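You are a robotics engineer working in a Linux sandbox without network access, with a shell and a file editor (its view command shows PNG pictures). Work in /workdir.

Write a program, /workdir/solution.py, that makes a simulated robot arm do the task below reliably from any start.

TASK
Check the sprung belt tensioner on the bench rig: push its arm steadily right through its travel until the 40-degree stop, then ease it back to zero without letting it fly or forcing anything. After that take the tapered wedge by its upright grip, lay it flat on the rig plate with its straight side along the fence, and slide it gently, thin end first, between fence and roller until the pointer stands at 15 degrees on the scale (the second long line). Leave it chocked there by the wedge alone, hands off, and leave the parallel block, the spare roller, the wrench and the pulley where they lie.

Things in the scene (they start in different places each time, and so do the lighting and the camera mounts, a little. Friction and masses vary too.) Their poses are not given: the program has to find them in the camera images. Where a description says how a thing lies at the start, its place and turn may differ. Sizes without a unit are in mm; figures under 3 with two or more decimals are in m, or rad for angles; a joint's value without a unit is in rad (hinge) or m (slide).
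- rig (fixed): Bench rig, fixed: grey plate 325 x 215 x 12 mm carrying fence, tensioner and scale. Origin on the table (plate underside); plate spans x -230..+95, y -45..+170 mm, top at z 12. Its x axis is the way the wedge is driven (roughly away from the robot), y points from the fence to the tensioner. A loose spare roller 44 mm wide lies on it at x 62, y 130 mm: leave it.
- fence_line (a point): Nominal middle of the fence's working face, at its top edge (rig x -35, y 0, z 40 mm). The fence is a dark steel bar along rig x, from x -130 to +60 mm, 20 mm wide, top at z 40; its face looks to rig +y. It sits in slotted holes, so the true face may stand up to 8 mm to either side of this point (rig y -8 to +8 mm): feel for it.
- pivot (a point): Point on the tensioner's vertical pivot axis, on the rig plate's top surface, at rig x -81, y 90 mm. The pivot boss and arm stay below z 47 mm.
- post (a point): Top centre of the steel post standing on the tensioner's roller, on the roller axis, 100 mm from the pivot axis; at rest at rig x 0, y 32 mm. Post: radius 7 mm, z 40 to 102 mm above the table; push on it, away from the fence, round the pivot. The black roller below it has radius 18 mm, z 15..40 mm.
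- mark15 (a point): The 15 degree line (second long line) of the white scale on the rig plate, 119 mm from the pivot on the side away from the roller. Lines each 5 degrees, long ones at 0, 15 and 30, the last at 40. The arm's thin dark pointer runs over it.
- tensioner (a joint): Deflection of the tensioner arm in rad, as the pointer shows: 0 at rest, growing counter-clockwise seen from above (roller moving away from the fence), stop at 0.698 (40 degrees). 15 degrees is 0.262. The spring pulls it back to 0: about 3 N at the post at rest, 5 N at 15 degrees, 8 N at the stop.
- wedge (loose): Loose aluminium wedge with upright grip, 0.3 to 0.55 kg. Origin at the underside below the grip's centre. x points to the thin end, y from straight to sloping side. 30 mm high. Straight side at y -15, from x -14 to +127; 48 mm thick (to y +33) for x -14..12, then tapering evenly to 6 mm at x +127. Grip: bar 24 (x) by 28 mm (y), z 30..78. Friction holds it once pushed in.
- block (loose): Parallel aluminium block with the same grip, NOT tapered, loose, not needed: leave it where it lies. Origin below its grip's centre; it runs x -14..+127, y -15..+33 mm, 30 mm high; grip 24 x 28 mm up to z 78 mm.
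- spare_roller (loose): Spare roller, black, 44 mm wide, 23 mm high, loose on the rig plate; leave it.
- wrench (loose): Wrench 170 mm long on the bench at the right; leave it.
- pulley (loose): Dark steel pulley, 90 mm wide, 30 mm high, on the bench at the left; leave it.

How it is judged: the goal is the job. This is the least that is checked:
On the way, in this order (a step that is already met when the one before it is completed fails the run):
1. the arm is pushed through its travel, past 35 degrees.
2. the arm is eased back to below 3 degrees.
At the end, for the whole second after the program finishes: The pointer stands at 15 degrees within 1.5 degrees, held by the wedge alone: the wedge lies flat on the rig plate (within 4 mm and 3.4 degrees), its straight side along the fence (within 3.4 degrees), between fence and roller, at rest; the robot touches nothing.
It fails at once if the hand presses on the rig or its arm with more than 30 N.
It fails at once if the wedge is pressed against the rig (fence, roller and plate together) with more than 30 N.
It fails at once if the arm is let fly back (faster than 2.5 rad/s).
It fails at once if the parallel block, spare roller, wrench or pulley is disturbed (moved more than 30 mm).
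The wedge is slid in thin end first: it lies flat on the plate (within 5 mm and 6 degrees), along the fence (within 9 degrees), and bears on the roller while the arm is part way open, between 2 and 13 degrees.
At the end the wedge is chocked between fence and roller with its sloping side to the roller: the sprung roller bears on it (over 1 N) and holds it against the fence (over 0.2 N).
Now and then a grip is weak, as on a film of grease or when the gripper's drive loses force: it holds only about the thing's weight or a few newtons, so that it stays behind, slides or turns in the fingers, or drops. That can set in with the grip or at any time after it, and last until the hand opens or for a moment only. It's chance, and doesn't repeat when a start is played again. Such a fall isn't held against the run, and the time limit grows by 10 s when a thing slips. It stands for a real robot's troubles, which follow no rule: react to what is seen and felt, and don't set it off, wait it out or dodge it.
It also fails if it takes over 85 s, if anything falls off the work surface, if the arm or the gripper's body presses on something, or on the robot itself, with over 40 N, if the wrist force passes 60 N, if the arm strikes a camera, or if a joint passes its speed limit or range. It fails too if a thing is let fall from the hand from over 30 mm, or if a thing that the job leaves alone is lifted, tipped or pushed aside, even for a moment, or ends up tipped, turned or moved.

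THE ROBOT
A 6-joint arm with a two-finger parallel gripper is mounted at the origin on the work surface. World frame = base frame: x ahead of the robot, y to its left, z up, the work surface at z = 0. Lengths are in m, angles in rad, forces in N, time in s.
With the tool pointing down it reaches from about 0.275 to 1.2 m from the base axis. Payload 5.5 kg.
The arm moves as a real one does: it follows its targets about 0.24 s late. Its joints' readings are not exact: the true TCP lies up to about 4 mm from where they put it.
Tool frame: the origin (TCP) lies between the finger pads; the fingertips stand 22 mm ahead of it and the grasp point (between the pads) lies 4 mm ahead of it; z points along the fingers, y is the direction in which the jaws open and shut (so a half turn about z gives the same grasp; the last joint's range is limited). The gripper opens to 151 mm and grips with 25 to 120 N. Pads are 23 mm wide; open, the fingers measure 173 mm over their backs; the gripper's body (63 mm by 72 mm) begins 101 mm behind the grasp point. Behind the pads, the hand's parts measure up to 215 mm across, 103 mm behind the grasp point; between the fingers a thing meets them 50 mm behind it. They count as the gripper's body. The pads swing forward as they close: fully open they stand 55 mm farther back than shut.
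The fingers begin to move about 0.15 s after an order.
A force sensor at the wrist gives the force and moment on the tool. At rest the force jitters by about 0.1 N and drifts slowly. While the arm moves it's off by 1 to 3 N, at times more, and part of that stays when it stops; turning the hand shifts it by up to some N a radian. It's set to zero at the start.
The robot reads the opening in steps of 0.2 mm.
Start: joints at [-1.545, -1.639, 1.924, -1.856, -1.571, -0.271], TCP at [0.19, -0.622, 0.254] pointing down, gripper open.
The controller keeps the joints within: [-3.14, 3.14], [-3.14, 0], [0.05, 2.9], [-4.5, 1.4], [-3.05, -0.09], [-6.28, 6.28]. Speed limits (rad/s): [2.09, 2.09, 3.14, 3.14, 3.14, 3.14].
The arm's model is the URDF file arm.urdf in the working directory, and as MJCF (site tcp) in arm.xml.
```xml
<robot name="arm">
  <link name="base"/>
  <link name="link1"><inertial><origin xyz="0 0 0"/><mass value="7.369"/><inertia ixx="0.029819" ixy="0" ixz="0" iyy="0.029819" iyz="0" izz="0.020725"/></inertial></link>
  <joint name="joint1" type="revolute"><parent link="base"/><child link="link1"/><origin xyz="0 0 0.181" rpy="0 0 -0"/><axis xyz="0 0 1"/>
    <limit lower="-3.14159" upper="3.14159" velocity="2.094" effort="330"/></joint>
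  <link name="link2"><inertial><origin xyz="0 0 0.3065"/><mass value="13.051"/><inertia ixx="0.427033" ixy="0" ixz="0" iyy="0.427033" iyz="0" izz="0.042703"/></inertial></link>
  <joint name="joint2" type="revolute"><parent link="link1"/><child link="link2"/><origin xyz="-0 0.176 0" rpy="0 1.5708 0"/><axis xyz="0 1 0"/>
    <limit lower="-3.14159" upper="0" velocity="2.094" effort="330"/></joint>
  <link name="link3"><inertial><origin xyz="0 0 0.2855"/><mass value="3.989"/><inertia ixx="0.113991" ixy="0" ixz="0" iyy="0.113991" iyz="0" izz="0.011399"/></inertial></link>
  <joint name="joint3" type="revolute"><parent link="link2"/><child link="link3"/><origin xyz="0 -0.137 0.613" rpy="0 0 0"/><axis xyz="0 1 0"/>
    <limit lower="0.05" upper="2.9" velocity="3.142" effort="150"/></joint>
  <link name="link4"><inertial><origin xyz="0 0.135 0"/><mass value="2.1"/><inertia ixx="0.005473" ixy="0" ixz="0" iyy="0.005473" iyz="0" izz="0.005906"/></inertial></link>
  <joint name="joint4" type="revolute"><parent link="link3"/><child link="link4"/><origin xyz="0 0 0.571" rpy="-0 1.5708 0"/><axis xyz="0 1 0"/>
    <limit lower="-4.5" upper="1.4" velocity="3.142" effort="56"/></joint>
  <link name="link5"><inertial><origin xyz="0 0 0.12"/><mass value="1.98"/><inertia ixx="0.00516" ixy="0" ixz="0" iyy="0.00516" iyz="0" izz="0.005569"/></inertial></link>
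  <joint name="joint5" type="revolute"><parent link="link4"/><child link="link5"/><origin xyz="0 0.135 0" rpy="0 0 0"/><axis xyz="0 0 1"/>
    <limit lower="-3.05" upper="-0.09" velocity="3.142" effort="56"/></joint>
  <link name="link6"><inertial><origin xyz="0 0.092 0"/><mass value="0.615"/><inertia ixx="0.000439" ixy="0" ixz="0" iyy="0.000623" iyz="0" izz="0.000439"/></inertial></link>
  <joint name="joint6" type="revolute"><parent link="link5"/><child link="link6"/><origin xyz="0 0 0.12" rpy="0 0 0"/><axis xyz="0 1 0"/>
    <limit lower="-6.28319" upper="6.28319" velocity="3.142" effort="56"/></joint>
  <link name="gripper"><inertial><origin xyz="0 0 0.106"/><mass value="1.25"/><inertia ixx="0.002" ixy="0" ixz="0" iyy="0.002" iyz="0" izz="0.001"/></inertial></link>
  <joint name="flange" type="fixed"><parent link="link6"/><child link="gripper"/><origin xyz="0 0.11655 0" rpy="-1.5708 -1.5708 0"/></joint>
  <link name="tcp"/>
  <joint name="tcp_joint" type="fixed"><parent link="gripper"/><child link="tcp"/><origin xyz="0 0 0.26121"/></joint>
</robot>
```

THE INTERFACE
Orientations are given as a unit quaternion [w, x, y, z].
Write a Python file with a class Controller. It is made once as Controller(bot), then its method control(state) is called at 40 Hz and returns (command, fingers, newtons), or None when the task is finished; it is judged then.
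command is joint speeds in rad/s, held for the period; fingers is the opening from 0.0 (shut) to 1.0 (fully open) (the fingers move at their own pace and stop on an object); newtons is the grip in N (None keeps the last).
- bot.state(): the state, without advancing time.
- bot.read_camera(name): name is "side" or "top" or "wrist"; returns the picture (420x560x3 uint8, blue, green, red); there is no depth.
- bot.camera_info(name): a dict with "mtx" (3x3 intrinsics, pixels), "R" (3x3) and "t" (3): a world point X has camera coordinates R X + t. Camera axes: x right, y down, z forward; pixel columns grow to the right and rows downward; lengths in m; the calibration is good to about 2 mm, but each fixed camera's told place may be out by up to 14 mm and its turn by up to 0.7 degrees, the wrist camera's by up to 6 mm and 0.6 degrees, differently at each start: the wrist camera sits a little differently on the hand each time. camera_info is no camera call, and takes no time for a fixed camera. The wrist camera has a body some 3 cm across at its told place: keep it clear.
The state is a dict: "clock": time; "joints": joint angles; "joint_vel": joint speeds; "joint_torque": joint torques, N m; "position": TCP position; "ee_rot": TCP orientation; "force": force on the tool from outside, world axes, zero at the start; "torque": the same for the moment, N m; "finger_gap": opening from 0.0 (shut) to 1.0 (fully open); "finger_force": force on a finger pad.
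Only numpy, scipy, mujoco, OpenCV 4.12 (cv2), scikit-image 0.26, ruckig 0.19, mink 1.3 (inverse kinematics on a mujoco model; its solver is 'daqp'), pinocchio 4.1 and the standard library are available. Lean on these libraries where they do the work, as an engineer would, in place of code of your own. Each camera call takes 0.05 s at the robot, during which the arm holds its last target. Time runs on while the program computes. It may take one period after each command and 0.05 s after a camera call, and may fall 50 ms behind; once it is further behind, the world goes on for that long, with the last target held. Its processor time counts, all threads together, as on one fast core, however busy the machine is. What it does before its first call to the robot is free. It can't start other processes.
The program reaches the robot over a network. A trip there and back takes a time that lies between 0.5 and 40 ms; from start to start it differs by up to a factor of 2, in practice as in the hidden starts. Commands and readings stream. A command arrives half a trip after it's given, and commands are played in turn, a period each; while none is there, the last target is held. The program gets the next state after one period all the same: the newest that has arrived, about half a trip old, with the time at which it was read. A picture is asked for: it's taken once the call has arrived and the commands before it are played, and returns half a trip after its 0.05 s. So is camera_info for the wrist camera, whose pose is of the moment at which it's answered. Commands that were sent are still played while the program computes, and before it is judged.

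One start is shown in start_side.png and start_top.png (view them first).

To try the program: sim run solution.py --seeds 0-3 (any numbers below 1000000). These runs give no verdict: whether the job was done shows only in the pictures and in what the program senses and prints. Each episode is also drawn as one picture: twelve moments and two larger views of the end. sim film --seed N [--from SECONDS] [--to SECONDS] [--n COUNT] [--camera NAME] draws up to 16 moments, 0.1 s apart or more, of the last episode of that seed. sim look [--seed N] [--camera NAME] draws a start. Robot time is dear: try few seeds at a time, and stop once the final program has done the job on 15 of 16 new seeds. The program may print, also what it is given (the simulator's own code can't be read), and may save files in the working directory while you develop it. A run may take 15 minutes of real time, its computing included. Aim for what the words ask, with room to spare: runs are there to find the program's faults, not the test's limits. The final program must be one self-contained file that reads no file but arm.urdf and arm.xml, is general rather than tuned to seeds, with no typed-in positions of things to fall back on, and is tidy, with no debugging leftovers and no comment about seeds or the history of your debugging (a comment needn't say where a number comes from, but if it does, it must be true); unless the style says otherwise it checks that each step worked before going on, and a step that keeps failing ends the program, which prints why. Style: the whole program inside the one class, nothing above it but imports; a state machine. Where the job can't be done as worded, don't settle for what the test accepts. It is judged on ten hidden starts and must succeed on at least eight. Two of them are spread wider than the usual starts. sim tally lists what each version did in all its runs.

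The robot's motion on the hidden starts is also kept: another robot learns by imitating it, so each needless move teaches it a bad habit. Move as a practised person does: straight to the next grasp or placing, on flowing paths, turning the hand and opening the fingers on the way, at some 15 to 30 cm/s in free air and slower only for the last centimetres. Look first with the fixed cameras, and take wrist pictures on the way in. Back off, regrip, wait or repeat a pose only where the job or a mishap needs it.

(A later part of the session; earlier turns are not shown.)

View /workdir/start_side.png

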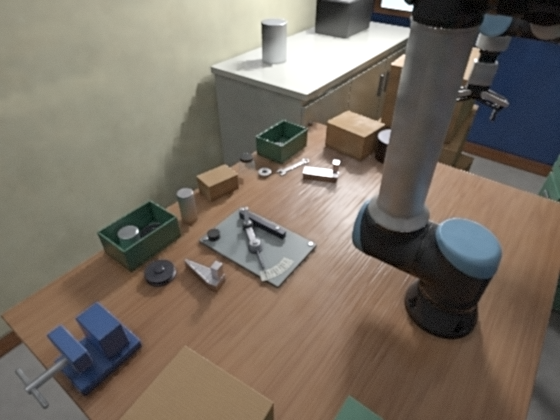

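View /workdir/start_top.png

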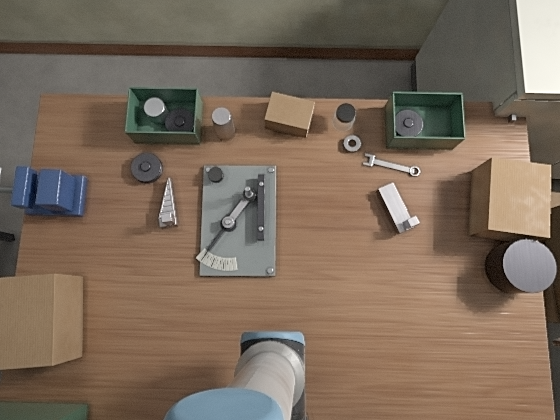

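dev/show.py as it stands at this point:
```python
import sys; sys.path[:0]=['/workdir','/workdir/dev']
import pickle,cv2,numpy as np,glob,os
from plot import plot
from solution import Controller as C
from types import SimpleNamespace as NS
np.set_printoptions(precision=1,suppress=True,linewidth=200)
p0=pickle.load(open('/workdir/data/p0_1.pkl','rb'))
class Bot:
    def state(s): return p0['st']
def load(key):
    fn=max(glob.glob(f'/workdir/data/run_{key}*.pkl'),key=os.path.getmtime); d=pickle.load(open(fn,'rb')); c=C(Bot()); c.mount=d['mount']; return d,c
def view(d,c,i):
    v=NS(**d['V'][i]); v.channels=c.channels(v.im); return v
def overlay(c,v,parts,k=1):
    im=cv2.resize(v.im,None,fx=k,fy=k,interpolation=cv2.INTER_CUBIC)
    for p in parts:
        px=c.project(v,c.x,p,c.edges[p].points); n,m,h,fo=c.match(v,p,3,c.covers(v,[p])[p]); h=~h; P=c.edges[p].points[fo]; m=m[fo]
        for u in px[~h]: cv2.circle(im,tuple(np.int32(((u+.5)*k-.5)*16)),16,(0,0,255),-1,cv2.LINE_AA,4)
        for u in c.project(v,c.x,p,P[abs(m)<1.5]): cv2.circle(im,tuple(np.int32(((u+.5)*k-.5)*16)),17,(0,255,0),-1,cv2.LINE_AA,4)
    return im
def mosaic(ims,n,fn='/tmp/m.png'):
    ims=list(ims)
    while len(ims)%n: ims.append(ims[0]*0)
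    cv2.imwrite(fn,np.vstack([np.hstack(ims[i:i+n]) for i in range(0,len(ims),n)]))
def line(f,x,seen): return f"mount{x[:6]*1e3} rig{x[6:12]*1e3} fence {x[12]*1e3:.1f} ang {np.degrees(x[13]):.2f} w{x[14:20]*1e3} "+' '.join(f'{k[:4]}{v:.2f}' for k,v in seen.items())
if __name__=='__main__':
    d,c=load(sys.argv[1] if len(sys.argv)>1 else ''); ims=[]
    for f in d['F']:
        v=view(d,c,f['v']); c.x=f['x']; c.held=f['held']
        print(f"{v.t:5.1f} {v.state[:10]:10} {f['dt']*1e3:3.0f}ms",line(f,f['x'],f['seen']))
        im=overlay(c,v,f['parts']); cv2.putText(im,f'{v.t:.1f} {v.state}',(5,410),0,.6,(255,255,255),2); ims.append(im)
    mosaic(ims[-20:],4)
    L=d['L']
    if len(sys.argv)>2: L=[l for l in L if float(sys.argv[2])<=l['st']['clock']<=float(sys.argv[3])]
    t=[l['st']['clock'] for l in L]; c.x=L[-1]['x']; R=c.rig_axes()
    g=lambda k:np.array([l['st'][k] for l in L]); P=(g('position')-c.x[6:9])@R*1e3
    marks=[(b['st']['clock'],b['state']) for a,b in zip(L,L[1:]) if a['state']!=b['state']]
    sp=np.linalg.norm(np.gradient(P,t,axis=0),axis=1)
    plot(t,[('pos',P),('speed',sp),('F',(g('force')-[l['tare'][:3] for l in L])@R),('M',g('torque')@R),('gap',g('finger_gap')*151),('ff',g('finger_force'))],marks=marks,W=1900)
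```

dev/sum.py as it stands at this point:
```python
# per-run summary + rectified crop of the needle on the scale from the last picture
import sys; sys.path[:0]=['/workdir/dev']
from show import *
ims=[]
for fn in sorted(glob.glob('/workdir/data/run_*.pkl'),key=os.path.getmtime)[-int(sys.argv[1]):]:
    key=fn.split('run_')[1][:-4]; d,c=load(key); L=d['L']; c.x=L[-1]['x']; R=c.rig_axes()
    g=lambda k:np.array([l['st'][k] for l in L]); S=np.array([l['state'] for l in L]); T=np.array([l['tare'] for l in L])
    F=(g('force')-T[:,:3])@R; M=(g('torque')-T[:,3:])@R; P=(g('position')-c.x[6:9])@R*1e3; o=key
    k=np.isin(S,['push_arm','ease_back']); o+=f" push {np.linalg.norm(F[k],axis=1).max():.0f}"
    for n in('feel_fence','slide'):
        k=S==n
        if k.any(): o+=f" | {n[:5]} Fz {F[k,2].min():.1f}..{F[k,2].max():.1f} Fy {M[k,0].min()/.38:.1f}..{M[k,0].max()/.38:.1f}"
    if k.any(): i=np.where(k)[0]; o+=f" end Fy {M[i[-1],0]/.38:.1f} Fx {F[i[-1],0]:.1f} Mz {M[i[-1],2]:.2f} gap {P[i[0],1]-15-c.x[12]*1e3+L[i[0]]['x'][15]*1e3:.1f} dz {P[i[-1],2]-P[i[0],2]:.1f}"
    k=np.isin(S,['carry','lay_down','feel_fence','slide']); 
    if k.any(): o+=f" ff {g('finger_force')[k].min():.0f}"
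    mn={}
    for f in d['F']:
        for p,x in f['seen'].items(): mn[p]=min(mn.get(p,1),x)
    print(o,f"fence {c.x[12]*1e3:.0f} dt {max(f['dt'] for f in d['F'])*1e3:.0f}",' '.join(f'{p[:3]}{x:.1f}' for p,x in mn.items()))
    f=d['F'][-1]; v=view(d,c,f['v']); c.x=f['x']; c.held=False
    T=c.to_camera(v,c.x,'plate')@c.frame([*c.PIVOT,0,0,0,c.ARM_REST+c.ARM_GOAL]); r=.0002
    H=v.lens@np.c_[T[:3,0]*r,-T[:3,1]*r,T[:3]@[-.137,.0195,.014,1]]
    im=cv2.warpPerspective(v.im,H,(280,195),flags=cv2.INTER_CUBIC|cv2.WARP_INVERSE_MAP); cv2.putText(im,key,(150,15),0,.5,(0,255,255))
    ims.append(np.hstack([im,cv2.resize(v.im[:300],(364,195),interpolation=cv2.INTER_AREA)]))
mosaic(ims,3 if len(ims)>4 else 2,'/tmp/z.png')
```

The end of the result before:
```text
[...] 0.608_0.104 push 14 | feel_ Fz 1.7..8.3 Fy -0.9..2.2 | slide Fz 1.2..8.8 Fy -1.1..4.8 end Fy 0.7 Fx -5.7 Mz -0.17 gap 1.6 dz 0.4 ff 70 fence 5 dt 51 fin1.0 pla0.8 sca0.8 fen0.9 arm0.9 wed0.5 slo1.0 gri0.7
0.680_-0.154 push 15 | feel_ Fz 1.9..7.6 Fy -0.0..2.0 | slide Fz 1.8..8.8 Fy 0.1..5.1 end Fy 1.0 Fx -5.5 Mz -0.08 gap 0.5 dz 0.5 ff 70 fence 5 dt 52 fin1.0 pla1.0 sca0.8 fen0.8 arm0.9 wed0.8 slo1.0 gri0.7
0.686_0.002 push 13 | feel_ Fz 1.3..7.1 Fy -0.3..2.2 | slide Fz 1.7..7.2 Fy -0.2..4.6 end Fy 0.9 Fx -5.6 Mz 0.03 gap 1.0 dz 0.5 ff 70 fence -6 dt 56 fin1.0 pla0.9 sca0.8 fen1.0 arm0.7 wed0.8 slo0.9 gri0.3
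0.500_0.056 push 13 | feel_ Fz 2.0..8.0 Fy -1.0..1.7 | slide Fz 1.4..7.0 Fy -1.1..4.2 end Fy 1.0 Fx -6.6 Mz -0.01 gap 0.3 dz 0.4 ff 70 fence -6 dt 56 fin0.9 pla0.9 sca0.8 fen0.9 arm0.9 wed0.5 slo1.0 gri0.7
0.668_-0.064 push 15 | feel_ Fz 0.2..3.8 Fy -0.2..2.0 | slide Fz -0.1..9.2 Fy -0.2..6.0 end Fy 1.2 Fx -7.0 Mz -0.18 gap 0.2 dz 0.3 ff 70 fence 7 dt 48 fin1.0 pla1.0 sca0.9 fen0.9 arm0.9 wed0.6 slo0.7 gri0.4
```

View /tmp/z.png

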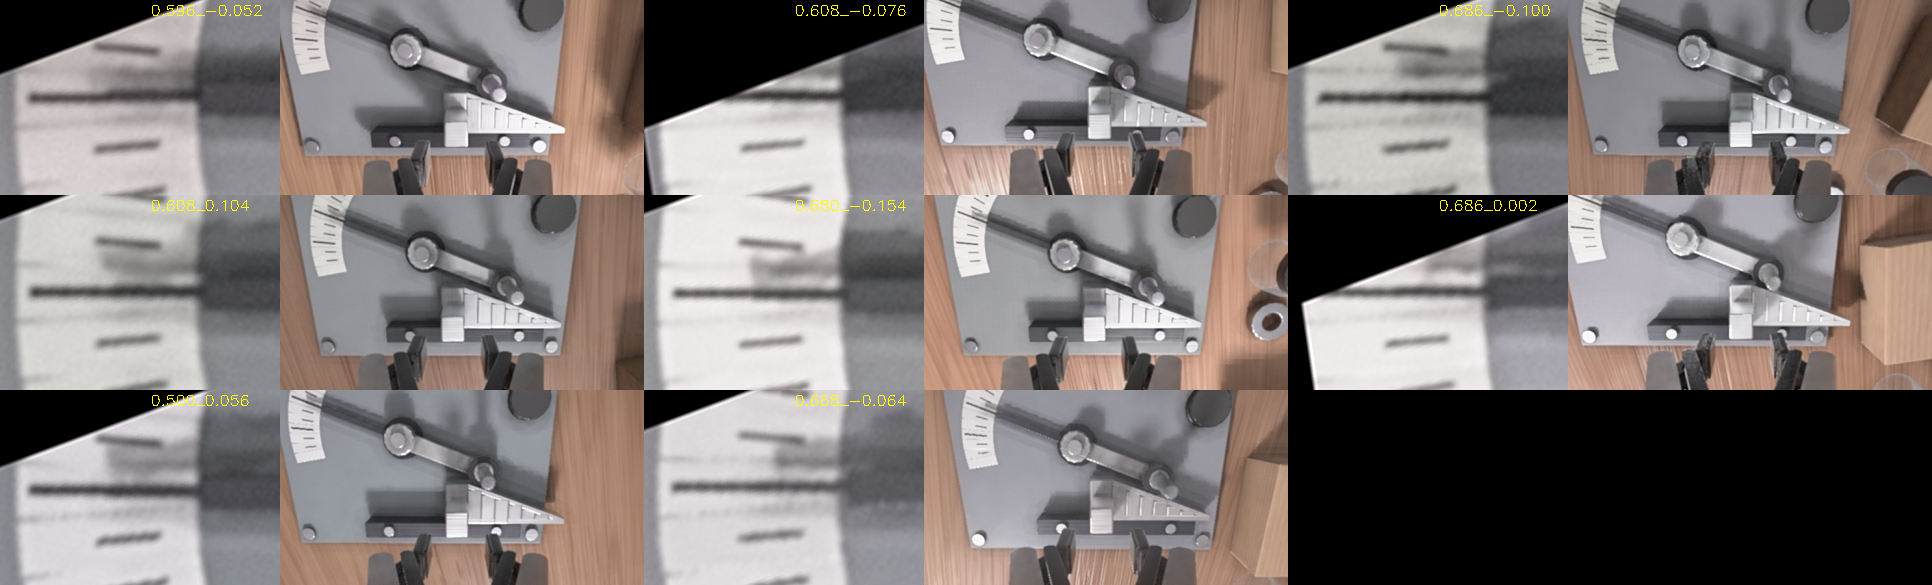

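```bash
cd /workdir; python3 dev/show.py 0.500_ | cut -c1-14,24-30,110-; python3 - <<'E'
import cv2; a=cv2.imread('/tmp/m.png'); cv2.imwrite('/tmp/z.png',a[:840])
E
python3 dev/show.py 0.668_ 12 32| cut -c1-14,24-30,110-; python3 - <<'E'
import sys; sys.path[:0]=['/workdir/dev']
from show import *
d,c=load('0.668_'); ims=[]
for f in d['F'][6:18]:
    v=view(d,c,f['v']); c.x=f['x']; c.held=f['held']; im=overlay(c,v,f['parts']); cv2.putText(im,f'{v.t:.1f} {v.state}',(5,410),0,.6,(255,255,255),2); ims.append(im)
mosaic(ims,4)
E
```

View /tmp/z.png

View /tmp/m.png

View /tmp/p.png

```text
  3.0 approachmount[-nce 0.0 ang 0.00 w[ 490.  -452.     0.     0.     0.    94.1] fing0.86
  3.0 approachmount[-nce 0.0 ang 0.00 w[ 490.  -452.     1.4    0.     0.    94.1] plat1.00
  3.6 approachmount[-nce -6.2 ang -0.00 w[ 490.  -452.     0.3    0.     0.    94.1] plat0.96 scal0.97 fenc0.94 arm0.94
 11.0 ease_bacmount[-nce -6.2 ang 0.00 w[ 509.5 -452.5    0.5    0.     0.    94.1] plat1.00 scal0.97 arm0.94
 13.2 approachmount[-nce -6.2 ang -0.00 w[ 507.3 -457.8    0.5   -0.2   -0.2   87.6] wedg0.48 slop1.00 grip0.75
 14.0 find_wedmount[-nce -6.2 ang -0.00 w[ 507.4 -457.8    0.8   -0.1   -0.6   90.8] wedg1.00 slop1.00 grip0.96
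 14.5 approachmount[-nce -6.2 ang -0.00 w[ 507.1 -457.6    1.1   -0.2   -1.1   91.5] wedg1.00 slop1.00 grip1.00
 15.2 approachmount[-nce -6.2 ang -0.01 w[ 506.9 -457.4    1.1   -0.3   -1.4   91.7] wedg1.00 slop1.00 grip1.00
 16.6 carry   mount[-nce -6.2 ang -0.02 w[  0.4   0.4 -61.1  -9.9   6.6  -2.9] wedg0.86 slop1.00 grip1.00
 16.6 carry   mount[-nce -6.2 ang -0.02 w[  0.2   0.8 -60.7  -2.8   0.4  -0.2] wedg0.82 slop1.00 grip0.83
 18.6 carry   mount[-nce -6.2 ang -0.02 w[  0.6  -0.4 -61.4 -13.8  10.7  -0.2] wedg0.91 slop1.00 grip1.00
 18.6 carry   mount[-nce -6.2 ang -0.02 w[  0.2   0.6 -60.7  -3.3   0.6  -0.1] wedg0.68 slop1.00 grip0.83
 19.4 carry   mount[-nce -6.2 ang -0.02 w[  0.9  -0.7 -61.  -18.9  12.9   0.7] wedg0.95 slop1.00 grip1.00
 19.4 carry   mount[-nce -6.2 ang -0.02 w[  0.2   0.6 -60.7  -3.7   0.6  -0. ] wedg0.50 slop1.00 grip0.67
 25.4 slide   mount[-nce -6.2 ang 9.86 w[  0.2   0.7 -60.6  -3.    0.6  -0. ] plat0.92 scal0.96 arm0.93
 26.2 slide   mount[-nce -6.2 ang 14.65 w[  0.2   0.7 -60.6  -2.9   0.6  -0. ] plat0.95 scal0.76 arm0.90
 27.5 release mount[-nce -6.2 ang 14.82 w[ 503.7   68.2   13.1    0.     0.  -229.3] plat0.95 scal0.97 arm0.94
 27.5 release mount[-nce -6.2 ang 14.82 w[ 504.8   68.1   13.2   -0.2   -0.3 -225.5] wedg1.00 slop1.00 grip1.00
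  2.8 approachmount[-0 ang 0.00 w[ 602.   300.     0.     0.     0.  -627.5] fing1.00
  2.8 approachmount[-0 ang 0.00 w[ 602.   300.     2.7    0.     0.  -627.5] plat0.96
  3.4 approachmount[-6 ang -0.04 w[ 602.   300.     3.2    0.     0.  -627.5] plat0.96 scal0.97 fenc0.88 arm0.94
 10.6 ease_bacmount[-6 ang -0.14 w[ 595.3  293.4    3.3    0.     0.  -627.5] plat1.00 scal0.91 arm0.86
 12.3 approachmount[ nce 6.6 ang -0.12 w[ 588.9  300.     3.5    0.4   -0.2 -621.9] wedg1.00 slop1.00 grip0.92
 12.8 approachmount[ nce 6.6 ang -0.13 w[ 589.1  299.8    3.6    0.3   -0.1 -622.4] wedg0.94 slop1.00 grip0.92
 14.3 carry   mount[ nce 6.6 ang -0.13 w[  0.   -0.4 -61.3   6.4   0.9  -1.3] wedg1.00 slop1.00 grip0.67
 14.3 carry   mount[ nce 6.6 ang -0.13 w[ -0.   -0.4 -60.6   0.9   0.4  -0.1] wedg0.95 slop1.00 grip0.67
 15.6 carry   mount[ nce 6.6 ang -0.12 w[ -0.6  -2.2 -77.1  72.1  14.2   2.1] wedg0.90 slop1.00 grip0.43
 17.0 put_downmount[ nce 6.6 ang -0.12 w[ -0.   -0.3 -62.5  16.3   3.   -0.2] wedg0.64 slop0.70 grip0.67
 17.0 put_downmount[ nce 6.6 ang -0.11 w[ -0.7  -2.1 -77.6  76.3  14.    1.5] wedg0.57 slop0.70 grip0.50
 29.6 find_wedmount[ nce 6.6 ang -0.11 w[489.9 -57.6  16.1   0.3  -0.1 145.6] wedg0.97 slop1.00 grip0.79
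 30.1 approachmount[ nce 6.6 ang -0.11 w[489.8 -57.5  16.2   0.3  -0.3 145.2] wedg1.00 slop1.00 grip0.83
 30.7 approachmount[ nce 6.6 ang -0.12 w[489.7 -57.4  16.2   0.2  -0.7 145. ] wedg0.97 slop1.00 grip0.96
 36.1 slide   mount[-6 ang 10.19 w[  0.    0.3 -60.4   0.    0.    0. ] plat1.00 scal0.97 arm0.92
 36.9 slide   mount[-6 ang 14.69 w[  0.    0.3 -60.4   0.    0.    0. ] plat0.97 scal1.00 arm0.92
 38.2 release mount[-6 ang 14.77 w[605.1 -57.4  15.8   0.    0.  148.2] plat1.00 scal1.00 arm0.89
 38.2 release mount[-6 ang 14.77 w[605.8 -56.9  15.9  -0.1  -0.3 146.7] wedg0.94 slop1.00 grip1.00
```

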